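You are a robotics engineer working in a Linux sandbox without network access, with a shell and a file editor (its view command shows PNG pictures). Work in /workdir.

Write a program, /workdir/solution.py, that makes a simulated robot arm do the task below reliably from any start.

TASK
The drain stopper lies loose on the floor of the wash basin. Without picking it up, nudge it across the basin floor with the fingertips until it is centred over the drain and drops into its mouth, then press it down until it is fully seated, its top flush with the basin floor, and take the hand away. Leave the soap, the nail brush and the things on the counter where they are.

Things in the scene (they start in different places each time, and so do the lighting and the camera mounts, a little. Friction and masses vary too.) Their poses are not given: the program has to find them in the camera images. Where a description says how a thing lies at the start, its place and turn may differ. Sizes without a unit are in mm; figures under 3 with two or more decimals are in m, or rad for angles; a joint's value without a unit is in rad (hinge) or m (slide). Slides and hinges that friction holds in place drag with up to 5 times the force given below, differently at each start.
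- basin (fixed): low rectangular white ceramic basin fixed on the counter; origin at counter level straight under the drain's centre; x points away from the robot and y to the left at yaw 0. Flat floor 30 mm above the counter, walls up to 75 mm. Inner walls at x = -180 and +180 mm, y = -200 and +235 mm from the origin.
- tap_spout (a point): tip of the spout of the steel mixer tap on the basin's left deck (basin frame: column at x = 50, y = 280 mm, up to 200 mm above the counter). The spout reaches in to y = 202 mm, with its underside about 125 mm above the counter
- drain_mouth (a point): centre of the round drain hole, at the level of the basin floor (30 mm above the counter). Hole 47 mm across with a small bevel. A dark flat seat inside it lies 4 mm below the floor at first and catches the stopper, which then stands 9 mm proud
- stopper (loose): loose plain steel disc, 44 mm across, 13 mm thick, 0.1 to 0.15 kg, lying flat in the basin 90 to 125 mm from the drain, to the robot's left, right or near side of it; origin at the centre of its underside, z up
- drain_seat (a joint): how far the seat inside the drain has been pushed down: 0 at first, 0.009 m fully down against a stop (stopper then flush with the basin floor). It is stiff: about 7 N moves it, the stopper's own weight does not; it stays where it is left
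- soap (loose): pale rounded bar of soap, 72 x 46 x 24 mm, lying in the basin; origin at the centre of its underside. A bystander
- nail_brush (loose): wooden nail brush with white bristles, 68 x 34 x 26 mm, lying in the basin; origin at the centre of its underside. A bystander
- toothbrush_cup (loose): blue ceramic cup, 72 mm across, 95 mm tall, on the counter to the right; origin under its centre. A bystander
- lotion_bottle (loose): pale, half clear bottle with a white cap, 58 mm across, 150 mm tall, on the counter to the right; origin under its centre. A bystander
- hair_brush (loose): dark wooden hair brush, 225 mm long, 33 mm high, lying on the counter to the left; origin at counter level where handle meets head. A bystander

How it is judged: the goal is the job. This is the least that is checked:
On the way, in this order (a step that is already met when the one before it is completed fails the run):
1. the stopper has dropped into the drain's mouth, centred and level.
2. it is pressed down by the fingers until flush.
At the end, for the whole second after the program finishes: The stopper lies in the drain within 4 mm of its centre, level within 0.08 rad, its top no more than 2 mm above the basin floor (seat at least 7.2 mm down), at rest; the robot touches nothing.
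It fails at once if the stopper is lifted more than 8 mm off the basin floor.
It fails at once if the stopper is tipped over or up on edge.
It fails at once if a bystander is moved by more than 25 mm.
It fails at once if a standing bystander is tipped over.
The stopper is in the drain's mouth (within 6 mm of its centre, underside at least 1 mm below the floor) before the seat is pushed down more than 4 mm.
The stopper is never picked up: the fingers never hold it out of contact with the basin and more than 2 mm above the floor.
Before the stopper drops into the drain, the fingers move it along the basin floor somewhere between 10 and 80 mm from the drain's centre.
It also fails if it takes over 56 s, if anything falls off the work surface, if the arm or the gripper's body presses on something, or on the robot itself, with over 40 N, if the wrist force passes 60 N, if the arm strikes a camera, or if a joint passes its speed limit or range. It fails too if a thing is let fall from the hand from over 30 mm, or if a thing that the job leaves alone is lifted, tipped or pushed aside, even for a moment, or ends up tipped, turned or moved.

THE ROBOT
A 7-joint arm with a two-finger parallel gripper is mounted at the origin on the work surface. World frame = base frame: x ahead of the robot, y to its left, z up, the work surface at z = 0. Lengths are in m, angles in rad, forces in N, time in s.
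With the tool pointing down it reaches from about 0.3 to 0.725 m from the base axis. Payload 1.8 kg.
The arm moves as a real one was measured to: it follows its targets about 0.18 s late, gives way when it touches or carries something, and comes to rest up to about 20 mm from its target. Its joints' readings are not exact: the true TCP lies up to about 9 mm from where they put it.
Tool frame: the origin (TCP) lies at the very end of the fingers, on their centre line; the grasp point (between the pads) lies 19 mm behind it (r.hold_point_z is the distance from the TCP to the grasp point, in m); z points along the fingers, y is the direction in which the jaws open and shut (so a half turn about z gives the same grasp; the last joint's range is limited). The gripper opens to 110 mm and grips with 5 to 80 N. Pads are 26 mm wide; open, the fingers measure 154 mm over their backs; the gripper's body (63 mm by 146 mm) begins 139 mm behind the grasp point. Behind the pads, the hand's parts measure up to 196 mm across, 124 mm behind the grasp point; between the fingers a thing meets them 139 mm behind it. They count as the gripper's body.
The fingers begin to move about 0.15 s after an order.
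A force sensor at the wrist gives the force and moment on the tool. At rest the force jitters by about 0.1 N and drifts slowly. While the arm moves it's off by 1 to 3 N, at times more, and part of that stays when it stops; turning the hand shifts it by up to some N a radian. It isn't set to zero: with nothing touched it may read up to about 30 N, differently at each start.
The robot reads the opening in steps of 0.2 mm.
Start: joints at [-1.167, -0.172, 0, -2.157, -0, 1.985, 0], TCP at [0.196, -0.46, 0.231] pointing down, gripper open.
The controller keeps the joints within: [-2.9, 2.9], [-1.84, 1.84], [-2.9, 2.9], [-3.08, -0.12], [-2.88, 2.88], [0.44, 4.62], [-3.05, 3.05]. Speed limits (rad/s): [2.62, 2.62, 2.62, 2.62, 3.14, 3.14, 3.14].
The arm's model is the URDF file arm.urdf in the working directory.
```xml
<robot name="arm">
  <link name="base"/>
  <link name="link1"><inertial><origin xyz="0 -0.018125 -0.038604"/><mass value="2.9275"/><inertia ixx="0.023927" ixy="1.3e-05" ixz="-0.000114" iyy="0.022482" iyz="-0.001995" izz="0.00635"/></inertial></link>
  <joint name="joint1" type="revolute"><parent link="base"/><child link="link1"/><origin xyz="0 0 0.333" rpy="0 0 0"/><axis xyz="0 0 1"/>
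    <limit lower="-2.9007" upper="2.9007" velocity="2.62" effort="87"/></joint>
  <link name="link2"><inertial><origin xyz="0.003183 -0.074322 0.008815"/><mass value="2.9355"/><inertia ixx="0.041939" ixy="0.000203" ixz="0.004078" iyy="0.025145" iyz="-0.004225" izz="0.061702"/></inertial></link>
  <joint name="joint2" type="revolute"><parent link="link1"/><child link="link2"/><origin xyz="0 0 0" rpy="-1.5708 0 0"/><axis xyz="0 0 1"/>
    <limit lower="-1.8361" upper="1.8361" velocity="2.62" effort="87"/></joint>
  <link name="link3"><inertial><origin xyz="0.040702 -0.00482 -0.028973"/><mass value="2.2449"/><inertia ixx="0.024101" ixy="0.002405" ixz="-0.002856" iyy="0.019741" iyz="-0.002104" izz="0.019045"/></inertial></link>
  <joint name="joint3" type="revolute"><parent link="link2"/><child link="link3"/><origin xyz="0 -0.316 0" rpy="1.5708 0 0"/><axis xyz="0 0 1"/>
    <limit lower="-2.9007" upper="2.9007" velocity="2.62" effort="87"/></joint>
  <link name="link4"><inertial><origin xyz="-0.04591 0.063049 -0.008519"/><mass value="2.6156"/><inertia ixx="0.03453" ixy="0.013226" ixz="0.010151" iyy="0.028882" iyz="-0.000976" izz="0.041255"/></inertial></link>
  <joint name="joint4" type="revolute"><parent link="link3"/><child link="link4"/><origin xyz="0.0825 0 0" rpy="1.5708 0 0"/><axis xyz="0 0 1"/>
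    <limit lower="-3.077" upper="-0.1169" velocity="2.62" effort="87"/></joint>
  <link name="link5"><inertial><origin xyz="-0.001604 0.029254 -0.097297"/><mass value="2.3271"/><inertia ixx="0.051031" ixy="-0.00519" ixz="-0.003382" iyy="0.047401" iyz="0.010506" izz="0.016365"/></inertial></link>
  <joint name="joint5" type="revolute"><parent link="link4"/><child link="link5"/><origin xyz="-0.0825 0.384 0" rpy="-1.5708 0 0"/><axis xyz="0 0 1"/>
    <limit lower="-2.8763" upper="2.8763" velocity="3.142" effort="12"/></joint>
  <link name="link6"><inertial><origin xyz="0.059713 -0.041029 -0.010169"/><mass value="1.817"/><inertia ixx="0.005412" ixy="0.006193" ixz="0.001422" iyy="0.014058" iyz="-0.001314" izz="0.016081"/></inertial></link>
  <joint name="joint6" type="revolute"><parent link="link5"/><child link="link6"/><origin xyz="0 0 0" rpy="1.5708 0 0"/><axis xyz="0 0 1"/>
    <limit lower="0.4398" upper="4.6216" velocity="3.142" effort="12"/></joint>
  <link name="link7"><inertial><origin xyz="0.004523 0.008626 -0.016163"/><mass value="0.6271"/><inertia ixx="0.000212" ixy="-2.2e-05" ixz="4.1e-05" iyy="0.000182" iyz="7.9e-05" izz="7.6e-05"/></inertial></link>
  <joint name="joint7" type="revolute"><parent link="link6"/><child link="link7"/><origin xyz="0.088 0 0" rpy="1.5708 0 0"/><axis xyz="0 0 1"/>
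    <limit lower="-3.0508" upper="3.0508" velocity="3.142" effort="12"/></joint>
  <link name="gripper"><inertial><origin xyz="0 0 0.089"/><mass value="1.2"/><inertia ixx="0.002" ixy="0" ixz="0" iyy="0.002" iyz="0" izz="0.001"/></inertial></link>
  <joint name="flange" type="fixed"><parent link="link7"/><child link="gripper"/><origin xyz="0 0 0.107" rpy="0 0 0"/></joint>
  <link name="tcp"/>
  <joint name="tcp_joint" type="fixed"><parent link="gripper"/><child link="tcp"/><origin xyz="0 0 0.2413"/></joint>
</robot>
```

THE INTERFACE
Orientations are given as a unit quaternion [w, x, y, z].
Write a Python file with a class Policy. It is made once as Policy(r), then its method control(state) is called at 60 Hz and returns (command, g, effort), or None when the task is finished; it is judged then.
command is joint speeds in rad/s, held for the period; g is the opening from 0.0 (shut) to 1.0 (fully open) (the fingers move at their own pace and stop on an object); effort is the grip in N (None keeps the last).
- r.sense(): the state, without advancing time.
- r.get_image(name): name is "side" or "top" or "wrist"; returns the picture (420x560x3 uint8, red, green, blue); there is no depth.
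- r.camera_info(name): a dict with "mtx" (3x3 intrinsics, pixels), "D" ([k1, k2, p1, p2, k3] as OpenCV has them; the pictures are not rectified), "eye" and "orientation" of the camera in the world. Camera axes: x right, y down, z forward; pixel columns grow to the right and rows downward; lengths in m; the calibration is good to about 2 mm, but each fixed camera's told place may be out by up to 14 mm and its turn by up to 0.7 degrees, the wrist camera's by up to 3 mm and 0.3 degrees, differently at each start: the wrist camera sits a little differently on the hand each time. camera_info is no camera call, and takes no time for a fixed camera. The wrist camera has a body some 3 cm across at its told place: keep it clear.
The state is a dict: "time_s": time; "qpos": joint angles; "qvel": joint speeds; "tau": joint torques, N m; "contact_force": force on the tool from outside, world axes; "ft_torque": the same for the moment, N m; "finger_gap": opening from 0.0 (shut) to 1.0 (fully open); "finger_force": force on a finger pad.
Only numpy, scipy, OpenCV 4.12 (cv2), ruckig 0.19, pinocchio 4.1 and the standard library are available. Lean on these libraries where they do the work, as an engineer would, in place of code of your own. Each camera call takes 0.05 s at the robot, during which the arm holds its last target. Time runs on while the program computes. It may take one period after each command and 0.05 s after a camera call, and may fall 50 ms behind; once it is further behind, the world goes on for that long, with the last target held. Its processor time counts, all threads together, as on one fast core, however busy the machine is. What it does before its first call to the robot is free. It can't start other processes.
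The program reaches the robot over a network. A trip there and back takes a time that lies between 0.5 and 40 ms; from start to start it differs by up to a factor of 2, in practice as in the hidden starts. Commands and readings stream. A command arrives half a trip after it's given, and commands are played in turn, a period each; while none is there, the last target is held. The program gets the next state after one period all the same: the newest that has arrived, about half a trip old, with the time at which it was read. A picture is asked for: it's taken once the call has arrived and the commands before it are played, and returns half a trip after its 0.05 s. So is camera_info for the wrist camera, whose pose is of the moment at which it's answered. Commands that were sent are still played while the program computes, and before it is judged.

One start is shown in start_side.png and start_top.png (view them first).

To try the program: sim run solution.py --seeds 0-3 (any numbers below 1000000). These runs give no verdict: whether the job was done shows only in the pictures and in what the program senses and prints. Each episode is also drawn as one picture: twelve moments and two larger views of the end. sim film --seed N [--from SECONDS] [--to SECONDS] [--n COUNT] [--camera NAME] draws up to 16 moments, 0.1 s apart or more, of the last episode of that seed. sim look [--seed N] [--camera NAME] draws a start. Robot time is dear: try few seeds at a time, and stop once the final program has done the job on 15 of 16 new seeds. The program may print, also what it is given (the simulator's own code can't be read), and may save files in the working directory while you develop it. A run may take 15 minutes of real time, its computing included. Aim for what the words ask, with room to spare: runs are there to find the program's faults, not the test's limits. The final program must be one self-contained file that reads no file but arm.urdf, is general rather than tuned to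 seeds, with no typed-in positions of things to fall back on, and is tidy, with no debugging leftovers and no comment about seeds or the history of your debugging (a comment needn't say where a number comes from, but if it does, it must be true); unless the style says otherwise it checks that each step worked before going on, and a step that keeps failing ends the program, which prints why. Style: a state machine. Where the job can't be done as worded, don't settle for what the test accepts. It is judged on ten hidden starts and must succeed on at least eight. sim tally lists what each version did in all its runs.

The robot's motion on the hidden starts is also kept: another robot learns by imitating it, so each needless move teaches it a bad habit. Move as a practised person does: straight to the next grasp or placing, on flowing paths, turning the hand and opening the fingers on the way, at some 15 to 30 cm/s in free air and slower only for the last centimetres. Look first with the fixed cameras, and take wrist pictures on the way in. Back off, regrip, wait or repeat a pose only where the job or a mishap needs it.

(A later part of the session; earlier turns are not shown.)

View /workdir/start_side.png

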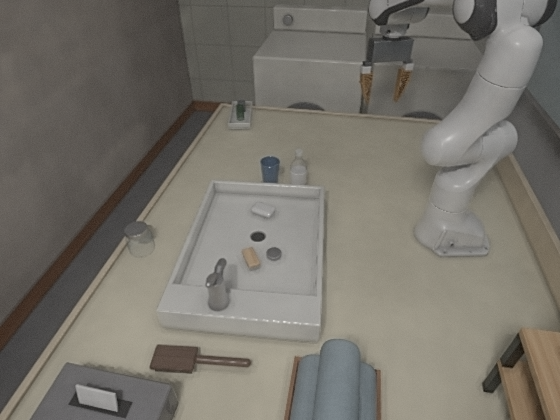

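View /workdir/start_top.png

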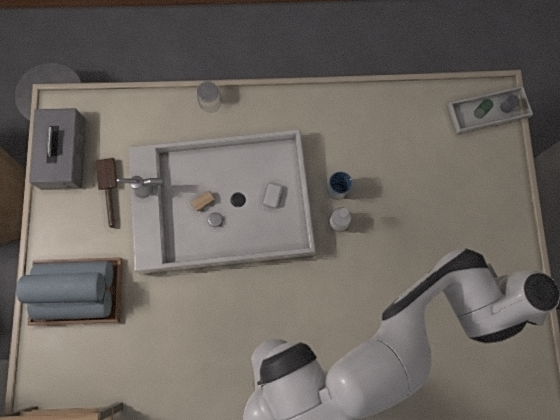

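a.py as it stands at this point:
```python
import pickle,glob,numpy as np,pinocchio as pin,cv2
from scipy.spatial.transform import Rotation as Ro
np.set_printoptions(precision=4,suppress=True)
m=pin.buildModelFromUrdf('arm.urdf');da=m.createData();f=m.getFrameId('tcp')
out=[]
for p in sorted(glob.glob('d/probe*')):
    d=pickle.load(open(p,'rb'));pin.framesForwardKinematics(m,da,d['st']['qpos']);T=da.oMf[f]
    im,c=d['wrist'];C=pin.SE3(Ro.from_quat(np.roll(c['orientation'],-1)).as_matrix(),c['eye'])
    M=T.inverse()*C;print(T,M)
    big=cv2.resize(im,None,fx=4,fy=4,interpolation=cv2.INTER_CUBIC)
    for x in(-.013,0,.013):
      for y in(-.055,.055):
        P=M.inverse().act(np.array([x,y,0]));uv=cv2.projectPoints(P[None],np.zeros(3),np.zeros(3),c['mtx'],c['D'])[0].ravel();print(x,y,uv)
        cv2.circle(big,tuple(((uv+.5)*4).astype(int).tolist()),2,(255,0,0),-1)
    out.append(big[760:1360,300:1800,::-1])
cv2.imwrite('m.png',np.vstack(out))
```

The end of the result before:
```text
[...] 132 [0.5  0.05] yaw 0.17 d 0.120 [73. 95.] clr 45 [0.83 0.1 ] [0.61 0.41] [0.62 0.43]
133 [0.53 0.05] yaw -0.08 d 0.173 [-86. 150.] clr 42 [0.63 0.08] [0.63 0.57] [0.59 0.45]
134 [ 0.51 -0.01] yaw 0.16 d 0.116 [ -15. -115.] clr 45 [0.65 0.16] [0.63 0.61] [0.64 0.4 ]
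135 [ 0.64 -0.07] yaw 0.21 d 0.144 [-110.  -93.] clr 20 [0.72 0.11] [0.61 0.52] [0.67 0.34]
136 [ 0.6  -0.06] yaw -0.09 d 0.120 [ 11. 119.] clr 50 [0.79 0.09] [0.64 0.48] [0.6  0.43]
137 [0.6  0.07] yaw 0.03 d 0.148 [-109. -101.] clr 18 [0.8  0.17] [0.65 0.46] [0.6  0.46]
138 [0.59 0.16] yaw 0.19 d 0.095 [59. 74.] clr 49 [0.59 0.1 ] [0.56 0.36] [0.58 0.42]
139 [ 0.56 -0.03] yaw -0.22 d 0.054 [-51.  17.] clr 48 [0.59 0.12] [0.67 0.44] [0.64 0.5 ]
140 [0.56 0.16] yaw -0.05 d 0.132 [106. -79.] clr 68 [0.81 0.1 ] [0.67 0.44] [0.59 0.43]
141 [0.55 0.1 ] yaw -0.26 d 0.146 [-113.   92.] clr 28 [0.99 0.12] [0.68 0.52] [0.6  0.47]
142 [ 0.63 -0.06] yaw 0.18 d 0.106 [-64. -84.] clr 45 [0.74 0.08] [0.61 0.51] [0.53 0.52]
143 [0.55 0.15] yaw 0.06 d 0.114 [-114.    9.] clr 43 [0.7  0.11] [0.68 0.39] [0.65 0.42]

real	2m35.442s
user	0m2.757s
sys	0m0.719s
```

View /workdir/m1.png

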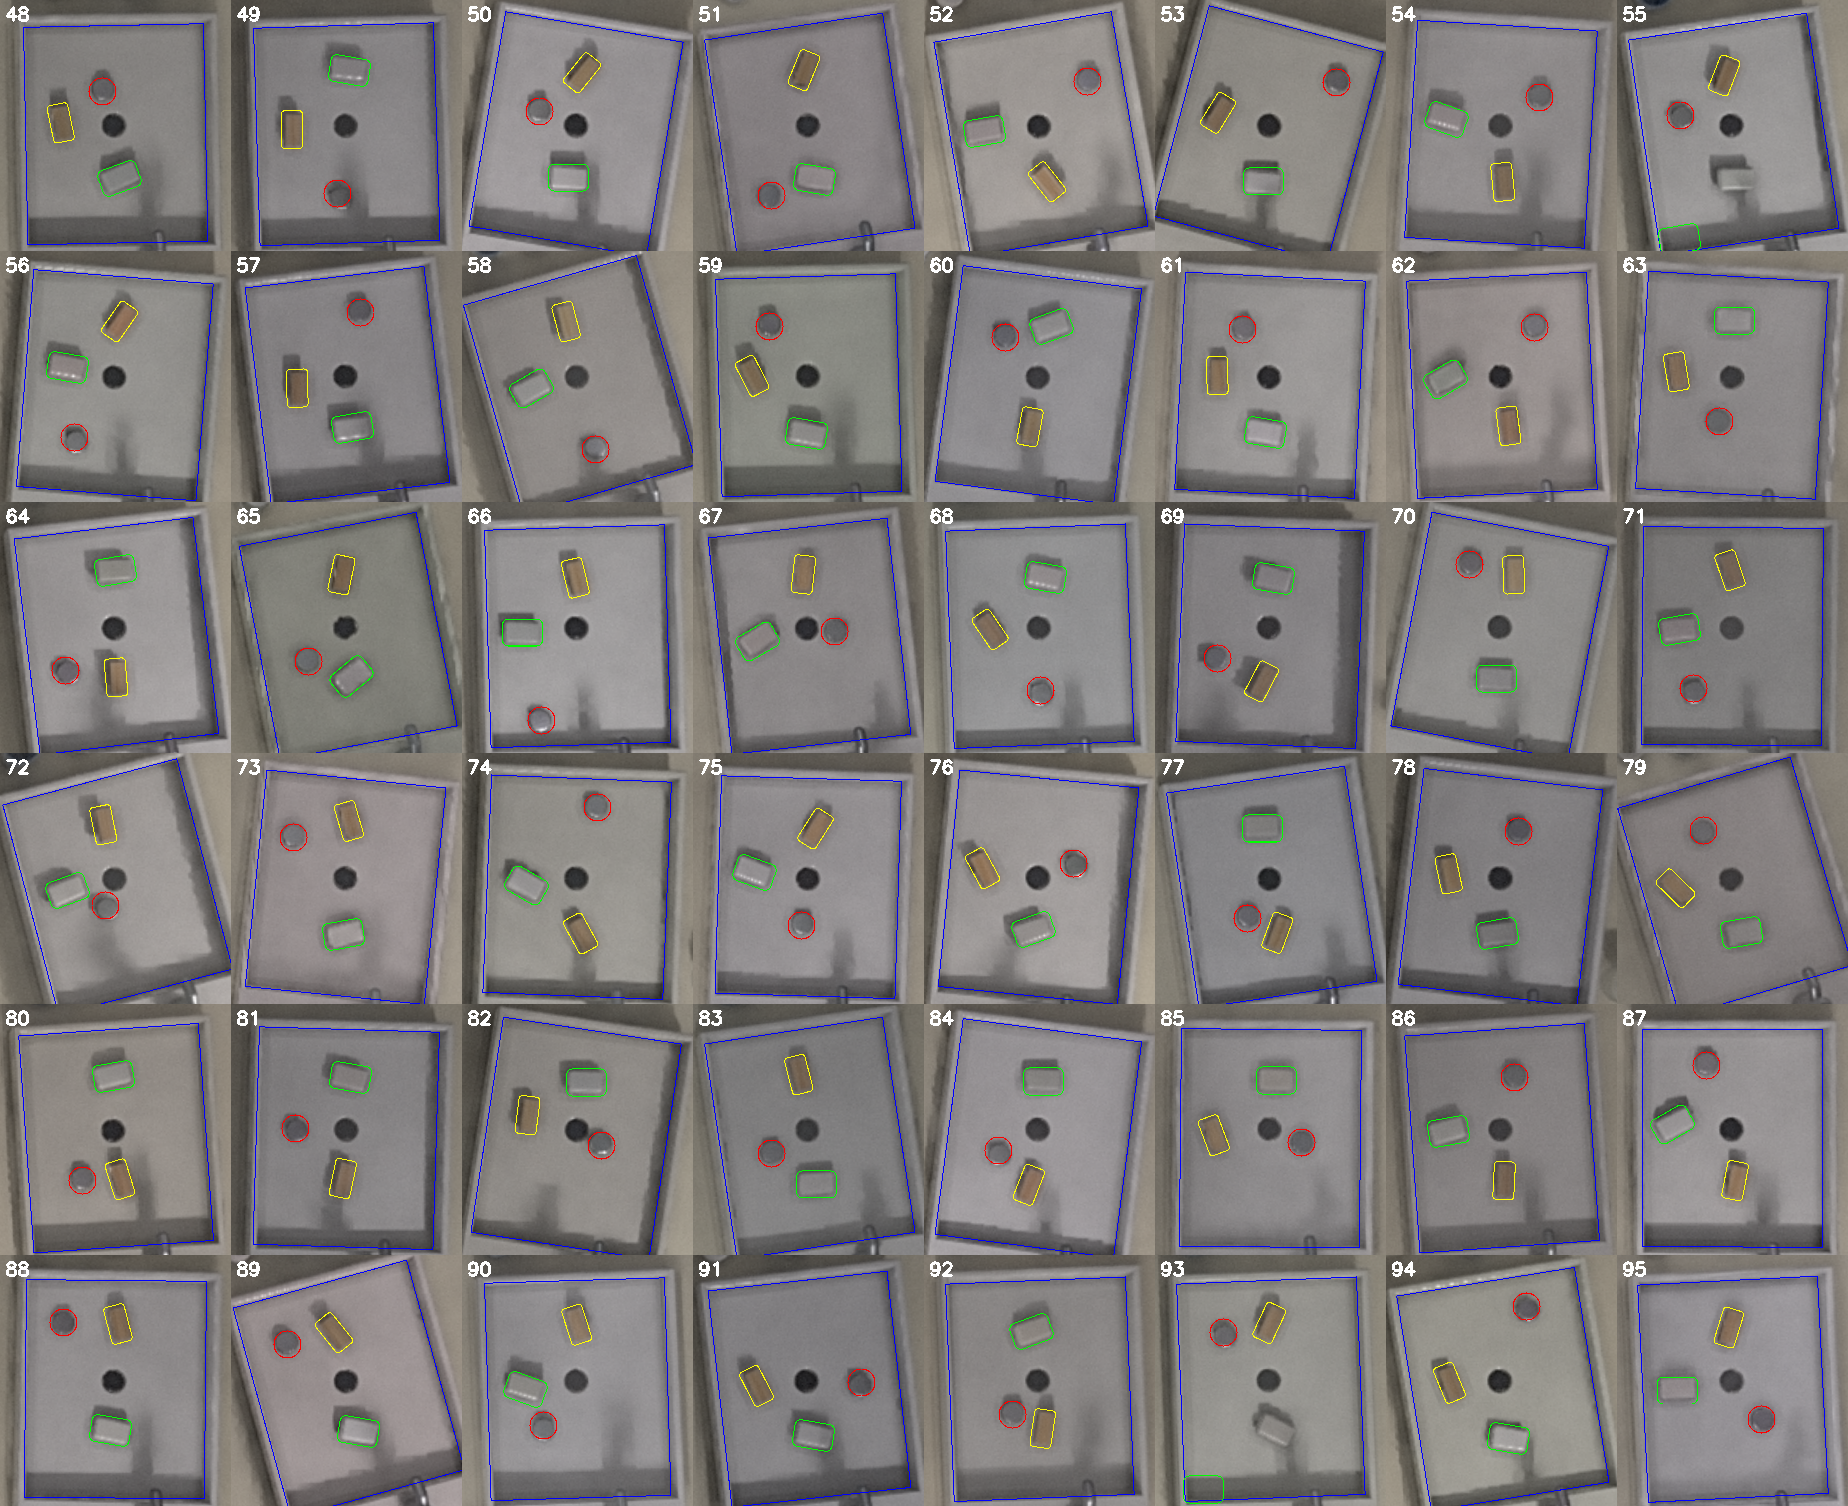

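```bash
cd /workdir; (sed '/^def survey/,$d' vis.py; sed '1d;/^if __name__/,$d' vis2.py; cat <<'E'
import pinocchio as pin, pickle
m=pin.buildModelFromUrdf('arm.urdf');da=m.createData();f=m.getFrameId('tcp')
def ik(q,p,yaw):
    R=pin.rpy.rpyToMatrix(np.pi,0,yaw)
    for _ in range(2):
        J=pin.computeFrameJacobian(m,da,q,f,pin.LOCAL_WORLD_ALIGNED);pin.framesForwardKinematics(m,da,q);T=da.oMf[f]
        e=np.r_[p-T.translation,pin.log3(R@T.rotation.T)];J[:,2]=0;q=q+np.linalg.pinv(J)@e
    return q
def mj(t):t=np.clip(t,0,1);return t**3*(10-15*t+6*t*t)
class Policy:
    def __init__(s,r):
        s.r=r;s.pics=[(0,r.get_image(n),r.camera_info(n)) for n in('top','side')]
        o=survey(View(*s.pics[0][1:]));s.d=o[0];s.s=o[0]+o[2];s.u=-o[2]/np.linalg.norm(o[2]);print(s.d,s.s,o[1])
        s.q=r.sense()['qpos'].copy();s.c=s.q.copy();pin.framesForwardKinematics(m,da,s.q);s.p0=da.oMf[f].translation.copy();s.k=0;s.log=[];s.I=np.zeros(7);s.h=[s.q]*14
    def control(s,st):
        t=s.k/60;s.k+=1
        a=mj(t/3.5);E=np.r_[s.s-.038*s.u,.085];C=np.r_[E[:2],.23]
        p=s.p0*(1-a)**3+E*a**3+C*(1-a**3-(1-a)**3)
        yaw=-1.167+(np.arctan2(s.u[1],s.u[0])+1.167)*mj(t/2.5)
        p[2]-=.025*mj((t-4.7)/.8)
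        p[:2]+=s.u*.13*mj((t-6)/2.5);p[2]+=.1*mj((t-9.3)/1)
        if t>4.2:s.I+=2/60*(s.h[-13]-st['qpos'])
        s.q=ik(s.q,p,yaw);s.h.append(s.q);v=(s.q+s.I-s.c)*60;s.c=s.c+v/60
        s.log.append(dict(st,c=s.c,ref=s.q,p=p))
        if s.k in(130,170,250,355,430,550):s.pics.append((s.k,s.r.get_image('wrist'),s.r.camera_info('wrist')))
        if t>10.8:
            pickle.dump((s.log,s.pics),open('d/id.pkl','wb'));return None
        return v,32/110,None
E
) > probe2.py; sim run probe2.py --seeds 0
cat > a.py <<'E'
import pickle,numpy as np,pinocchio as pin,cv2
np.set_printoptions(precision=3,suppress=True,linewidth=200)
m=pin.buildModelFromUrdf('arm.urdf');da=m.createData();f=m.getFrameId('tcp')
L,P=pickle.load(open('d/id.pkl','rb'))
def fk(q):pin.framesForwardKinematics(m,da,q);return da.oMf[f].translation.copy()
for k in list(range(0,len(L),15))+list(range(127,140)):
    l=L[k];print(k,'%.3f'%l['time_s'],(l['p']*1e3).round(1),((fk(l['qpos'])-l['p'])*1e3).round(1),((l['c']-l['qpos'])*1e3).round(1),(l['tau']-pin.computeGeneralizedGravity(m,da,l['qpos'])).round(2),l['contact_force'].round(1),round(l['finger_gap']*110,1))
cv2.imwrite('m.png',np.vstack([np.hstack([p[1] for p in P[i:i+3]]) for i in(2,5)])[...,::-1])
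E
python3 a.py; python3 -c "import matplotlib"
```

View /workdir/m.png

```text
seed 0: ran (12.87 s, 0.34 s of it while the program computed)
  peaks (forces smoothed over 0.04 s; joint_speed as a share of its limit): {'wrist_N': 1.68, 'joint_speed': 0.56}
  printed:
    [0.502 0.003] [0.49  0.129] -0.21999999999999953
seed 0 drawn, picture: /workdir/pics/film_3_0.png
1 run
0 0.442 [ 196.3 -459.3  230. ] [0. 0. 0.] [ 0.  -2.1 -0.  -2.8 -0.   2.8  0.1] [-0.   -0.25 -0.02  0.22  0.02  0.02  0.07] [  6.7  13.1 -22.1] 110.0
15 0.692 [ 199.1 -453.2  230. ] [-2.9 -6.1 -0. ] [ 10.1 -15.7   0.  -17.1   0.    3.6  12.8] [ 0.37 -0.58  0.24 -0.    0.05  0.06  0.12] [  6.7  13.2 -22.1] 84.1
30 0.942 [ 216.1 -416.6  230. ] [-15.8 -36.9  -2.8] [ 62.7 -90.6   0.  -88.    0.    5.6  81. ] [ 2.08 -3.24  1.64 -0.27  0.27 -0.04  0.38] [  5.6  11.3 -22.9] 32.5
45 1.192 [ 252.6 -337.7  230. ] [-27.8 -77.4  -5.4] [ 145.9 -177.2   -0.  -156.3    0.    -4.7  179.9] [ 2.41 -3.85  2.2  -0.21  0.37 -0.44  0.4 ] [  6.6  11.6 -22.6] 32.0
60 1.442 [ 304.9 -224.9  229.6] [ -31.5 -105.1   -3. ] [ 247.9 -175.8   -5.4 -139.3    0.   -25.9  292.5] [ 1.84 -2.34  1.35 -0.17  0.44 -0.91  0.4 ] [  6.9   9.7 -22.5] 32.0
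75 1.692 [ 362.2 -101.2  227.8] [ -32.1 -105.2    0.6] [298.4 -46.4 -16.4 -37.5  -0.   -7.  344.9] [ 0.42 -0.15 -0.11  0.01  0.45 -0.77  0.33] [  7.3  12.1 -23.1] 32.0
90 1.942 [413.1   8.7 222.8] [-38.1 -84.5   4.3] [233.4 104.7 -17.9  73.1  -0.   30.8 281.5] [-0.96  1.14 -0.96  1.62  0.29  0.8   0.24] [  9.9  13.6 -22.8] 32.0
105 2.192 [450.1  88.6 211.9] [-40.  -59.6  10.5] [137.9 166.5 -17.9 124.7  -0.   34.5 178.6] [-1.07  0.85 -1.47  1.44  0.17  0.74  0.23] [  5.9  14.4 -22.2] 32.0
120 2.442 [472.  135.7 193.4] [-28.1 -36.3  15.9] [ 75.4 126.7 -17.9  87.5   0.   36.7 100.4] [-0.44 -0.8  -1.41  0.99  0.13  0.67  0.27] [  7.5  15.3 -23.4] 32.0
135 2.742 [482.1 157.5 167.9] [-14.3 -13.2  14. ] [ 33.5  58.3 -17.9  25.   -0.   42.5  38.8] [-0.34 -2.2  -1.61  1.73  0.08  0.78  0.3 ] [  8.   15.2 -24.1] 32.0
150 2.992 [485.5 164.9 139.3] [-9.5 -8.3 21.2] [ 26.   49.5 -17.1  -3.6  -0.   64.7  22.1] [ 0.66 -0.25 -0.84  0.54  0.11  0.81  0.32] [  7.   11.9 -21.9] 32.0
165 3.242 [486.3 166.6 113.2] [-4.  -3.2 21.7] [ 19.7  33.7 -16.5 -24.1  -0.   70.3  13.3] [ 0.65 -0.66 -0.85 -0.14  0.1   0.78  0.32] [  8.   12.8 -21.6] 32.0
180 3.542 [486.4 166.8  94.9] [-3.2 -2.4 11. ] [ 18.3  13.5 -15.8 -20.   -0.   51.1  11.9] [ 0.86 -1.1  -0.66  0.35  0.1   0.86  0.33] [  7.6  13.1 -23.7] 32.0
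195 3.792 [486.4 166.8  86.4] [-2.9 -2.3  6.3] [ 18.3   6.8 -15.6 -14.4   0.   37.6  11.8] [ 0.85 -0.75 -0.66  0.23  0.09  0.84  0.33] [  7.3  12.6 -22.2] 32.0
210 4.042 [486.4 166.8  85. ] [-3.1 -2.3  0.6] [ 18.2  -3.1 -15.6 -10.1  -0.   24.5  11.8] [ 0.84 -0.86 -0.66  0.23  0.09  0.84  0.33] [  7.1  13.4 -22.1] 32.0
225 4.292 [486.4 166.8  85. ] [-2.8 -2.2 -0.1] [ 18.2  -4.6 -15.6 -10.    0.   22.5  11.7] [ 0.84 -0.61 -0.66  0.09  0.09  0.81  0.33] [  7.2  13.4 -22.2] 32.0
240 4.542 [486.4 166.8  85. ] [-2.8 -2.2 -0.1] [ 18.2  -4.6 -15.6 -10.   -0.   22.4  11.8] [ 0.84 -0.61 -0.66  0.1   0.1   0.81  0.33] [  7.2  13.3 -22.3] 32.0
255 4.842 [486.4 166.8  85. ] [-2.8 -2.2 -0.1] [ 20.   -5.1 -17.2 -11.   -0.   24.6  12.9] [ 0.84 -0.61 -0.66  0.1   0.09  0.82  0.33] [  7.3  13.4 -22.2] 32.0
270 5.092 [486.4 166.8  85. ] [-1.7 -1.7  0.1] [ 25.1  -7.4 -21.3 -15.6  -0.   31.1  16.1] [ 0.9  -0.61 -0.62 -0.12  0.09  0.81  0.33] [  7.1  13.2 -22.6] 32.0
285 5.342 [486.4 166.8  84.9] [-0.3 -0.5 -0.3] [ 22.5  -9.6 -19.5 -16.9   0.   28.5  14.5] [ 0.8  -0.84 -0.68 -0.04  0.08  0.81  0.32] [  7.2  13.1 -22.2] 32.0
300 5.592 [486.4 166.8  78.1] [0.2 0.  5.7] [ 19.9   0.  -17.4 -21.2  -0.   40.7  12.8] [ 0.82 -0.45 -0.68 -0.28  0.09  0.81  0.33] [  6.9  13.2 -21.9] 32.0
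315 5.842 [486.4 166.8  64.5] [-0.4 -0.2 13.4] [ 18.7  20.1 -16.2 -17.4  -0.   51.7  12.2] [ 0.84  0.34 -0.66 -0.3   0.1   0.81  0.33] [  7.6  12.7 -22.3] 32.0
330 6.092 [486.4 166.8  60. ] [-1.4 -0.6  4.2] [ 18.4   8.9 -15.7  -6.8  -0.   30.7  12. ] [ 0.84 -0.96 -0.67  0.39  0.09  0.87  0.32] [  7.5  13.7 -22.7] 32.0
345 6.342 [486.4 166.8  60. ] [-1.4 -0.6 -1.6] [ 18.3  -3.2 -15.5  -4.6  -0.   19.8  12. ] [ 0.86 -0.89 -0.65  0.59  0.08  0.86  0.33] [  7.3  13.2 -22.5] 32.0
360 6.650 [486.4 166.8  60. ] [-0.9 -0.4 -1.5] [ 18.1  -3.6 -15.4  -2.8  -0.1  16.9  11.9] [ 0.84 -0.96 -0.65  0.76  0.08  0.83  0.33] [  7.3  13.2 -22.2] 32.0
375 6.900 [486.5 165.7  60. ] [-1.   0.8 -1.5] [ 15.9  -4.7 -15.3  -2.   -0.1  15.1   9.8] [ 0.79 -1.15 -0.68  0.97  0.08  0.83  0.32] [  7.2  13.2 -22. ] 32.0
390 7.150 [487.1 159.3  60. ] [-1.3  6.2 -1.5] [  3.1  -9.  -12.9  -5.4  -0.1  14.5  -2.9] [ 0.1  -1.38 -0.82  0.98  0.03  0.82  0.18] [  7.3  13.7 -21.7] 32.0
405 7.400 [488.4 145.7  60. ] [-1.  15.1 -1.5] [-26.3 -18.2  -1.8 -15.4  -0.1  15.7 -33.7] [-1.25 -1.73 -1.    0.62 -0.15  0.76 -0.3 ] [  7.1  13.7 -21.6] 32.0
420 7.650 [490.3 125.7  60. ] [ 1.4 21.3 -1.5] [-46.7 -32.2   4.2 -31.8  -0.1  18.3 -60.6] [-1.28 -2.22 -0.86 -0.17 -0.17  0.67 -0.35] [  6.5  13.2 -22.5] 32.0
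435 7.950 [492.6 102.1  60. ] [ 3.2 15.8 -2.1] [-40.3 -42.8   9.6 -42.   -0.1  22.1 -50.5] [ 0.17 -2.57  0.63 -0.05 -0.19  0.82 -0.31] [  6.9  13.  -21.9] 32.0
450 8.200 [494.8  78.5  60. ] [ 0.6 20.1 -1.2] [-52.6 -41.7  15.1 -41.2  -0.1  24.3 -56.2] [-1.08 -2.38  0.16 -0.1  -0.16  0.82 -0.33] [  6.3  13.9 -22. ] 32.0
465 8.450 [496.7  58.5  60. ] [-1.  17.2 -0.1] [-53.3 -34.2  20.5 -33.5  -0.1  23.1 -50.3] [-0.62 -2.25  0.89 -0.08 -0.17  0.82 -0.33] [  6.1  12.9 -21.9] 32.0
480 8.700 [498.   44.9  60. ] [-1.2 10.3  0.3] [-44.3 -28.6  25.5 -27.3  -0.1  21.5 -36.6] [-0.33 -2.27  1.46 -0.09 -0.19  0.8  -0.32] [  7.1  12.2 -21.9] 32.0
495 8.950 [498.6  38.5  60. ] [-1.   5.2  0.2] [-32.5 -26.9  24.5 -25.   -0.1  20.5 -25.1] [-0.45 -2.29  1.31 -0.09 -0.19  0.81 -0.32] [  6.2  12.4 -22.5] 32.0
510 9.200 [498.7  37.4  60. ] [-0.6  2.1  0.2] [-24.1 -25.9  21.5 -24.   -0.1  20.  -18.5] [-0.64 -2.24  1.15 -0.06 -0.18  0.8  -0.32] [  7.3  12.7 -22.4] 32.0
525 9.450 [498.7  37.4  60. ] [-0.6  1.5  0.2] [-22.4 -24.9  19.5 -23.   -0.1  19.7 -17.9] [-0.85 -2.19  0.98 -0.   -0.18  0.81 -0.33] [  7.2  13.2 -22.1] 32.0
540 9.700 [498.7  37.4  60. ] [-0.5  1.   0.2] [-22.  -23.9  18.9 -21.9  -0.1  19.4 -17.9] [-0.85 -2.13  0.96  0.04 -0.17  0.81 -0.33] [  7.2  13.  -22.1] 32.0
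555 10.000 [498.7  37.4  60. ] [-0.5  0.3  0.2] [-20.8 -22.9  18.3 -20.9  -0.1  19.1 -17.4] [-0.81 -2.08  0.94  0.09 -0.18  0.81 -0.33] [  7.2  12.9 -22.1] 32.0
570 10.250 [498.7  37.4  65.8] [-0.5  0.2 -5.6] [-20.4 -33.1  17.9 -16.1  -0.2   3.9 -17.5] [-0.84 -2.31  0.88  0.32 -0.17  0.77 -0.33] [  7.1  12.9 -21.9] 32.0
585 10.500 [498.7  37.4 100.7] [  2.5   0.4 -34.6] [-20.1 -83.4  17.3  13.9  -0.1 -89.6 -17.5] [-0.82 -4.29  0.86  2.24 -0.17 -0.68 -0.33] [  7.6  12.7 -22.4] 32.0
600 10.750 [498.7  37.4 143.7] [  3.5   0.5 -42.6] [ -19.7  -87.7   16.8   40.7   -0.2 -131.8  -17.4] [-0.84 -3.28  0.8   1.92 -0.18 -0.61 -0.33] [  7.2  11.3 -21.4] 32.0
615 11.000 [498.7  37.4 159.9] [ 2.3  0.3 -9.7] [-19.4 -29.2  16.3  19.4  -0.2 -62.3 -17.5] [-0.84  0.14  0.75 -0.2  -0.17 -0.75 -0.32] [  7.6  12.7 -21.7] 32.0
630 11.250 [498.7  37.4 160. ] [-0.6  0.1  4.9] [-19.    5.2  15.8  13.1  -0.1 -28.8 -17.5] [-0.84 -0.52  0.72  0.74 -0.18 -0.62 -0.32] [  7.   13.2 -22.4] 32.0
645 11.500 [498.7  37.4 160. ] [-2.8 -0.1  2.8] [-18.7  12.   15.3  20.5  -0.2 -26.4 -17.5] [-0.85 -0.34  0.67  1.13 -0.16 -0.63 -0.32] [  7.2  13.  -23.1] 32.0
127 2.558 [477.8 148.3 182.2] [-22.1 -26.7  17.3] [ 56.4 100.4 -17.9  60.2  -0.   42.3  73.5] [-0.24 -1.19 -1.39  1.05  0.11  0.69  0.27] [  7.4  13.8 -21.3] 32.0
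128 2.575 [478.5 149.7 180.5] [-21.3 -25.4  17.4] [ 54.1  96.9 -17.9  56.4  -0.   43.3  70.1] [-0.22 -1.22 -1.38  1.07  0.11  0.7   0.27] [  6.8  13.6 -21.6] 32.0
129 2.592 [479.1 151.1 178.8] [-20.6 -24.2  17.6] [ 51.9  93.6 -17.9  52.6  -0.   44.3  66.8] [-0.19 -1.24 -1.37  1.08  0.11  0.7   0.27] [  6.5  13.5 -21.9] 32.0
130 2.658 [479.7 152.3 177. ] [-16.3 -16.4  12.9] [ 38.8  68.2 -17.9  38.4   0.   35.4  47.2] [-0.09 -1.26 -1.35  1.14  0.1   0.72  0.28] [  7.8  13.8 -22.2] 32.0
131 2.675 [480.2 153.5 175.2] [-15.7 -15.6  13. ] [ 37.5  65.8 -17.9  35.6  -0.   36.3  45. ] [-0.17 -1.45 -1.42  1.21  0.09  0.68  0.27] [  8.1  14.3 -22.7] 32.0
132 2.692 [480.7 154.6 173.4] [-15.3 -14.9  13.2] [ 36.3  63.6 -17.9  32.9  -0.   37.3  43. ] [-0.39 -1.87 -1.59  1.39  0.08  0.65  0.26] [  7.1  14.  -22.7] 32.0
133 2.708 [481.2 155.6 171.6] [-14.9 -14.2  13.4] [ 35.2  61.5 -17.9  30.2   0.   38.7  41.3] [-0.54 -2.26 -1.71  1.6   0.07  0.66  0.26] [  7.6  15.  -23.7] 32.0
134 2.725 [481.6 156.6 169.8] [-14.5 -13.7  13.6] [ 34.2  59.8 -17.9  27.5  -0.   40.4  40. ] [-0.54 -2.38 -1.74  1.73  0.07  0.71  0.28] [  8.4  15.  -24.1] 32.0
135 2.742 [482.1 157.5 167.9] [-14.3 -13.2  14. ] [ 33.5  58.3 -17.9  25.   -0.   42.5  38.8] [-0.34 -2.2  -1.61  1.73  0.08  0.78  0.3 ] [  8.   15.2 -24.1] 32.0
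136 2.758 [482.4 158.3 166.1] [-14.1 -12.9  14.4] [ 32.8  57.  -17.9  22.5  -0.   44.5  37.6] [-0.16 -1.97 -1.5   1.69  0.08  0.81  0.3 ] [  8.6  15.1 -23.6] 32.0
137 2.775 [482.8 159.1 164.2] [-13.8 -12.5  14.8] [ 32.3  56.  -17.9  20.1  -0.   46.5  36.4] [ 0.02 -1.76 -1.37  1.63  0.09  0.81  0.31] [  8.3  14.4 -23.9] 32.0
138 2.792 [483.1 159.8 162.3] [-13.5 -12.2  15.3] [ 31.8  55.  -17.9  17.8   0.   48.5  35.2] [ 0.16 -1.55 -1.27  1.56  0.1   0.82  0.31] [  7.9  13.9 -23.3] 32.0
139 2.808 [483.4 160.4 160.4] [-13.2 -11.9  15.8] [ 31.4  54.3 -17.9  15.6  -0.   50.3  34.1] [ 0.27 -1.37 -1.19  1.5   0.11  0.81  0.31] [  7.7  13.4 -22.7] 32.0
Traceback (most recent call last):
  File "<string>", line 1, in <module>
    import matplotlib
ModuleNotFoundError: No module named 'matplotlib'
```

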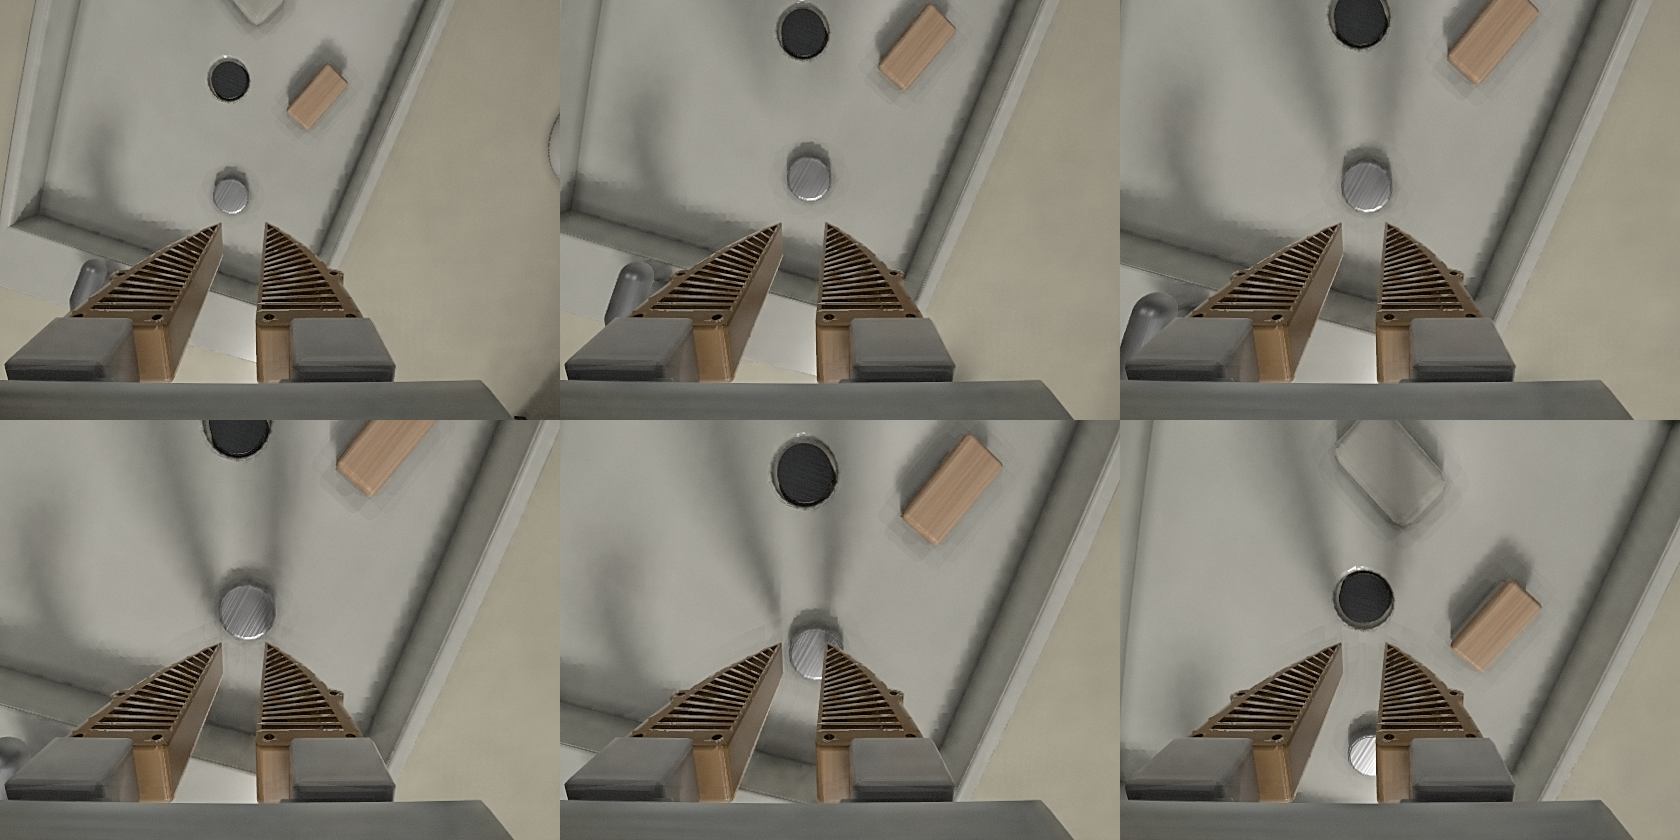

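```bash
cd /workdir; cat > fit.py <<'E'
import pickle,numpy as np,pinocchio as pin
np.set_printoptions(precision=3,suppress=True,linewidth=200)
m=pin.buildModelFromUrdf('arm.urdf');da=m.createData()
L,P=pickle.load(open('d/id.pkl','rb'))
t=np.array([l['time_s'] for l in L]);c=np.array([l['c'] for l in L]);q=np.array([l['qpos'] for l in L]);v=np.array([l['qvel'] for l in L])
tau=np.array([l['tau']-pin.rnea(m,da,l['qpos'],l['qvel'],np.zeros(7)) for l in L])
print('q noise',q[225:240].std(0)*1e3,v[225:240].std(0))
for fr in('gripper','tcp'):
  f=m.getFrameId(fr)
  for d in(.017,.025,.033,.042,.05,.06):
    cd=np.array([np.interp(t-d,t,c[:,j]) for j in range(7)]).T
    A=[]
    for k in range(len(t)):
        J=pin.computeFrameJacobian(m,da,q[k],f,pin.LOCAL_WORLD_ALIGNED);e=cd[k]-q[k]
        A.append(np.hstack([np.diag(e),J.T*(J@e),-np.diag(v[k]),-J.T*(J@v[k]),np.eye(7)]))
    A=np.vstack(A);x=np.linalg.lstsq(A,tau.ravel(),rcond=None)[0];print(fr,d,(A@x-tau.ravel()).reshape(-1,7).std(0),'\n  ',x[:13],'\n  ',x[13:26],x[26:])
from scipy.ndimage import gaussian_filter1d as G
a=np.gradient(G(v,1.5,axis=0),t,axis=0)
Ma=np.array([pin.crba(m,da,q[k])@a[k] for k in range(len(t))]);r=G(tau,1.5,axis=0)-Ma
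for j in range(7):
    s=abs(v[:,j])>.015
    if s.sum()>10:
        A=np.c_[np.sign(v[s,j]),v[s,j],a[s,j],np.ones(s.sum())];x=np.linalg.lstsq(A,r[s,j],rcond=None)[0];print(j,x,(A@x-r[s,j]).std())
E
python3 fit.py
```

View /workdir/pics/film_3_0.png

```text
q noise [0.01  0.014 0.01  0.009 0.013 0.03  0.01 ] [0.001 0.001 0.002 0.002 0.001 0.002 0.001]
gripper 0.017 [0.206 0.259 0.21  0.238 0.081 0.174 0.112] 
   [ 35.882  22.598  46.461  18.111 461.252  21.071  10.847 268.994 174.831 233.509  18.46   11.936   6.717] 
   [ 6.915  5.614 -4.653  3.822 -5.486  2.733  2.293 38.558 23.82  31.528 -1.116  4.404 -1.381] [-0.004 -0.574 -0.003  0.306 -0.029  0.101  0.033]
gripper 0.025 [0.188 0.238 0.199 0.218 0.075 0.16  0.097] 
   [ 37.04   23.55   46.233  19.006 343.143  22.015  10.961 282.371 192.147 247.977  18.643  11.913   7.901] 
   [ 6.851  5.808 -4.298  4.055 -5.001  2.82   2.228 37.876 25.444 32.468 -1.159  4.19  -1.06 ] [-0.006 -0.541 -0.005  0.302 -0.033  0.091  0.037]
gripper 0.033 [0.168 0.214 0.187 0.197 0.069 0.145 0.082] 
   [ 38.098  24.591  46.079  19.972 226.972  22.962  11.03  295.187 211.753 263.521  18.788  11.866   9.091] 
   [ 6.753  6.016 -3.843  4.302 -4.507  2.895  2.15  36.741 27.204 33.415 -1.183  3.947 -0.746] [-0.008 -0.505 -0.007  0.298 -0.037  0.081  0.042]
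gripper 0.042 [0.148 0.186 0.173 0.173 0.063 0.129 0.066] 
   [ 39.07   25.882  45.972  21.147 103.049  23.989  11.009 307.77  234.675 281.511  18.843  11.754  10.372] 
   [ 6.585  6.252 -3.329  4.573 -3.95   2.949  2.045 34.918 28.98  34.319 -1.222  3.665 -0.434] [-0.01  -0.463 -0.008  0.293 -0.041  0.07   0.046]
gripper 0.05 [0.129 0.16  0.16  0.15  0.058 0.114 0.052] 
   [ 39.782  27.15   45.973  22.269  -4.043  24.877  10.922 317.836 257.483 298.509  18.844  11.625  11.498] 
   [ 6.401  6.474 -2.779  4.822 -3.458  2.977  1.939 32.812 30.622 35.077 -1.234  3.382 -0.171] [-0.011 -0.423 -0.009  0.288 -0.044  0.061  0.05 ]
gripper 0.06 [0.108 0.126 0.145 0.12  0.052 0.096 0.038] 
   [  40.422   28.887   46.032   23.728 -131.839   25.903   10.671  328.201  286.441  319.834   18.737   11.41    12.845] 
   [ 6.113  6.746 -2.127  5.104 -2.862  2.969  1.788 29.689 32.272 35.716 -1.255  3.031  0.11 ] [-0.012 -0.372 -0.01   0.282 -0.048  0.05   0.054]
tcp 0.017 [0.156 0.269 0.28  0.3   0.162 0.202 0.135] 
   [   37.059    30.157    46.48     20.95  -1848.491    21.531    10.854    76.283   166.487   214.682    80.28      3.379     5.043] 
   [  7.253   6.502  -9.976   4.731 -11.91    3.283   1.954   2.287  24.999  27.47    0.82    4.696   0.554] [-0.018 -0.472  0.009  0.167 -0.352  0.039  0.049]
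tcp 0.025 [0.143 0.248 0.273 0.283 0.162 0.193 0.12 ] 
   [   38.089    31.788    46.258    22.219 -2046.185    22.634    11.11     82.017   180.234   227.392    81.872     2.909     6.126] 
   [  7.149   6.737  -9.74    5.018 -11.509   3.424   1.927   2.274  26.188  28.224   0.693   4.546   0.775] [-0.023 -0.433  0.004  0.158 -0.366  0.025  0.053]
tcp 0.033 [0.131 0.226 0.265 0.265 0.162 0.184 0.104] 
   [   38.957    33.555    46.163    23.608 -2246.752    23.76     11.367    87.208   195.922   241.037    83.576     2.448     7.162] 
   [  7.005   6.985  -9.412   5.326 -11.137   3.557   1.893   1.984  27.506  28.976   0.587   4.391   0.981] [-0.029 -0.391 -0.001  0.149 -0.381  0.01   0.056]
tcp 0.042 [0.122 0.201 0.257 0.243 0.164 0.174 0.088] 
   [   39.644    35.623    46.201    25.247 -2464.227    25.001    11.601    92.294   214.73    257.016    85.475     1.936     8.217] 
   [  6.779   7.25   -8.994   5.659 -10.685   3.676   1.838   1.4    28.888  29.695   0.466   4.228   1.174] [-0.036 -0.342 -0.008  0.139 -0.398 -0.007  0.06 ]
tcp 0.05 [0.118 0.178 0.249 0.223 0.166 0.166 0.074] 
   [   40.008    37.609    46.418    26.825 -2657.026    26.097    11.811    96.016   233.7     272.163    87.236     1.51      9.06 ] 
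   [  6.534   7.494  -8.528   5.966 -10.329   3.764   1.784   0.599  30.201  30.293   0.372   4.077   1.321] [-0.043 -0.295 -0.015  0.13  -0.413 -0.022  0.063]
tcp 0.06 [0.12  0.152 0.24  0.197 0.169 0.157 0.058] 
   [   40.111    40.167    46.865    28.831 -2885.665    27.39     12.001    99.822   258.463   291.435    89.32      1.012     9.973] 
   [ 6.167  7.772 -7.924  6.309 -9.884  3.828  1.697 -0.617 31.586 30.789  0.244  3.909  1.463] [-0.052 -0.235 -0.023  0.119 -0.431 -0.041  0.066]
0 [ 0.781 -0.327  0.055 -0.017] 0.10380969909821437
1 [ 0.96  -0.384  0.091 -1.309] 0.14264437946505715
2 [  1.077 -15.279  -0.018   0.049] 0.16878783537162662
3 [ 0.787 -0.113  0.09   0.795] 0.13250879126818865
5 [ 0.752 -0.047  0.043  0.073] 0.027668301544459407
6 [ 0.329 -0.014  0.038 -0.   ] 0.004017913313876637
```

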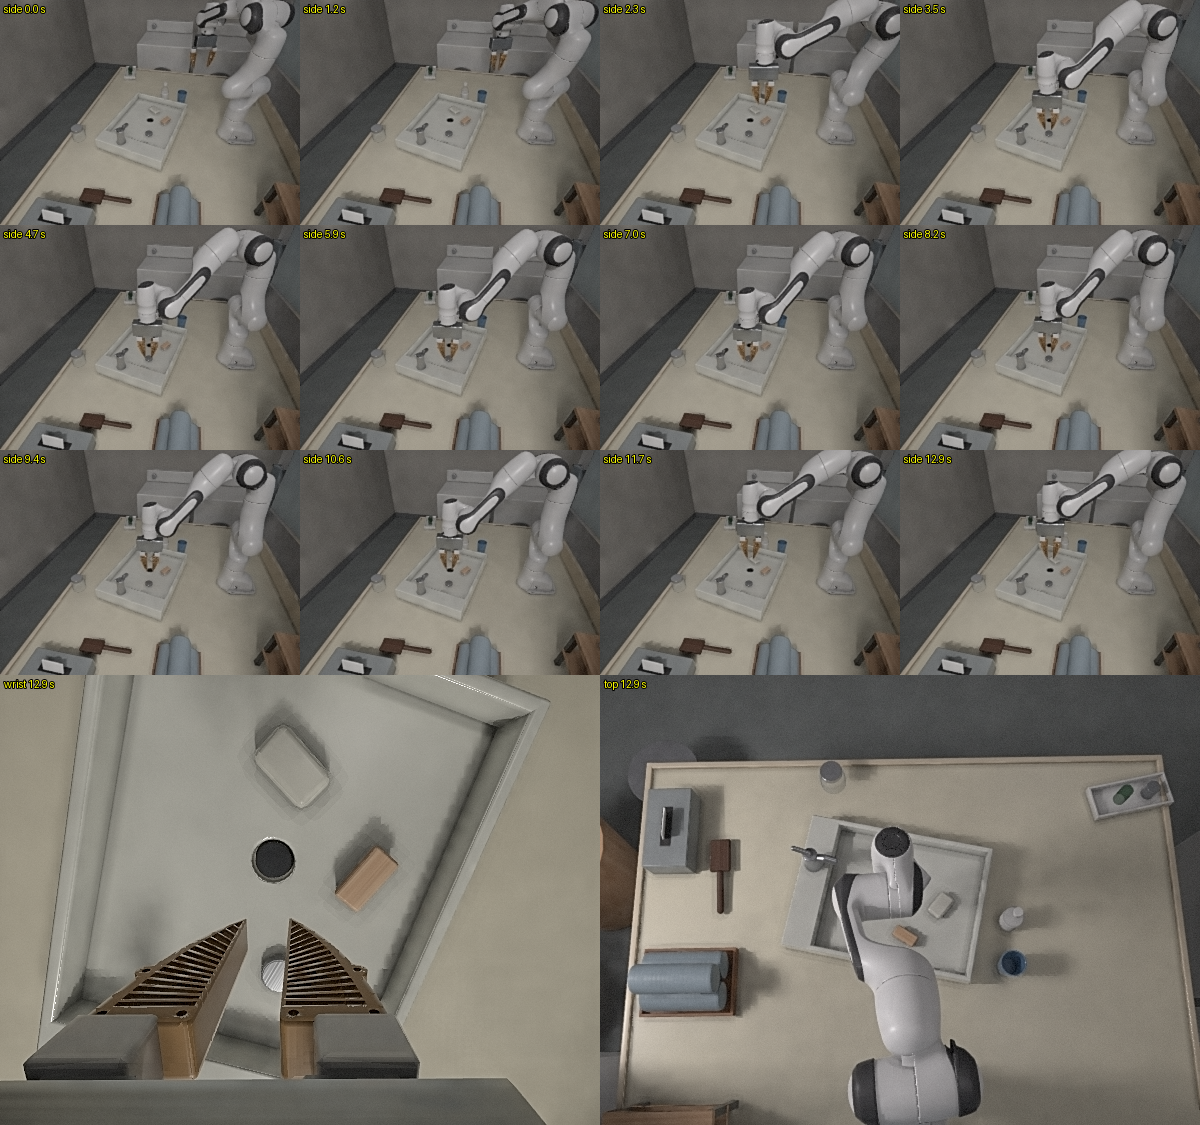

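```bash
cd /workdir; cat > fit2.py <<'E'
exec(open('fit.py').read().split("for fr in")[0])
from scipy.signal import lfilter
f=m.getFrameId('gripper');Js=[pin.computeFrameJacobian(m,da,x,f,pin.LOCAL_WORLD_ALIGNED) for x in q]
T=np.arange(0,t[-1]+.1,.001);tt=np.c_[t,t+1/60-1e-6].ravel();cc=np.stack([np.vstack([c[:1],c[:-1]]),c],1).reshape(-1,7)
C=np.array([np.interp(T,tt,cc[:,j]) for j in range(7)]).T;R=[]
for tf in(.001,.02,.04,.06,.08):
  a=np.exp(-.001/tf);Cf=lfilter([1-a],[1,-a],C-C[0],axis=0)+C[0]
  for d in np.arange(0,.12,.01):
    cd=np.array([np.interp(t-d,T,Cf[:,j]) for j in range(7)]).T
    A=np.vstack([np.hstack([np.diag(e),J.T*(J@e),-np.diag(w),-J.T*(J@w),np.eye(7),J.T[:,2:3]]) for J,e,w in zip(Js,cd-q,v)])
    x=np.linalg.lstsq(A,tau.ravel(),rcond=None)[0];R.append(((A@x-tau.ravel()).std(),tf,d,x))
R.sort(key=lambda r:r[0])
for r in R[:6]:print(r[:3])
x=R[0][3];print(x[:13],x[13:26],x[26:],sep='\n')
E
python3 fit2.py; python3 -c "
import pickle,cv2,numpy as np
L,P=pickle.load(open('d/id.pkl','rb'))
z=lambda im:cv2.resize(im,None,fx=6,fy=6,interpolation=cv2.INTER_CUBIC)
cv2.imwrite('m.png',np.hstack([z(P[5][1][145:255,195:295]),z(P[7][1][135:245,195:295]),z(P[1][1][225:335,150:250])])[...,::-1])"
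```

View /workdir/m.png

```text
q noise [0.01  0.014 0.01  0.009 0.013 0.03  0.01 ] [0.001 0.001 0.002 0.002 0.001 0.002 0.001]
(np.float64(0.0684073114544275), 0.001, np.float64(0.07))
(np.float64(0.06951603289600787), 0.02, np.float64(0.05))
(np.float64(0.07162868238223355), 0.04, np.float64(0.04))
(np.float64(0.07249164195080092), 0.02, np.float64(0.06))
(np.float64(0.07401107803675448), 0.04, np.float64(0.03))
(np.float64(0.07434310241386846), 0.06, np.float64(0.02))
[  40.838   33.982   46.941   27.42  -463.821   27.923    9.36   339.695  377.308  378.703   18.366   10.662   16.222]
[ 5.109  7.335 -0.018  5.615 -1.396  2.669  1.323 18.64  35.377 35.767 -1.362  1.87   0.633]
[-0.012  0.058 -0.009  0.013 -0.058 -0.023  0.062  0.574]
```

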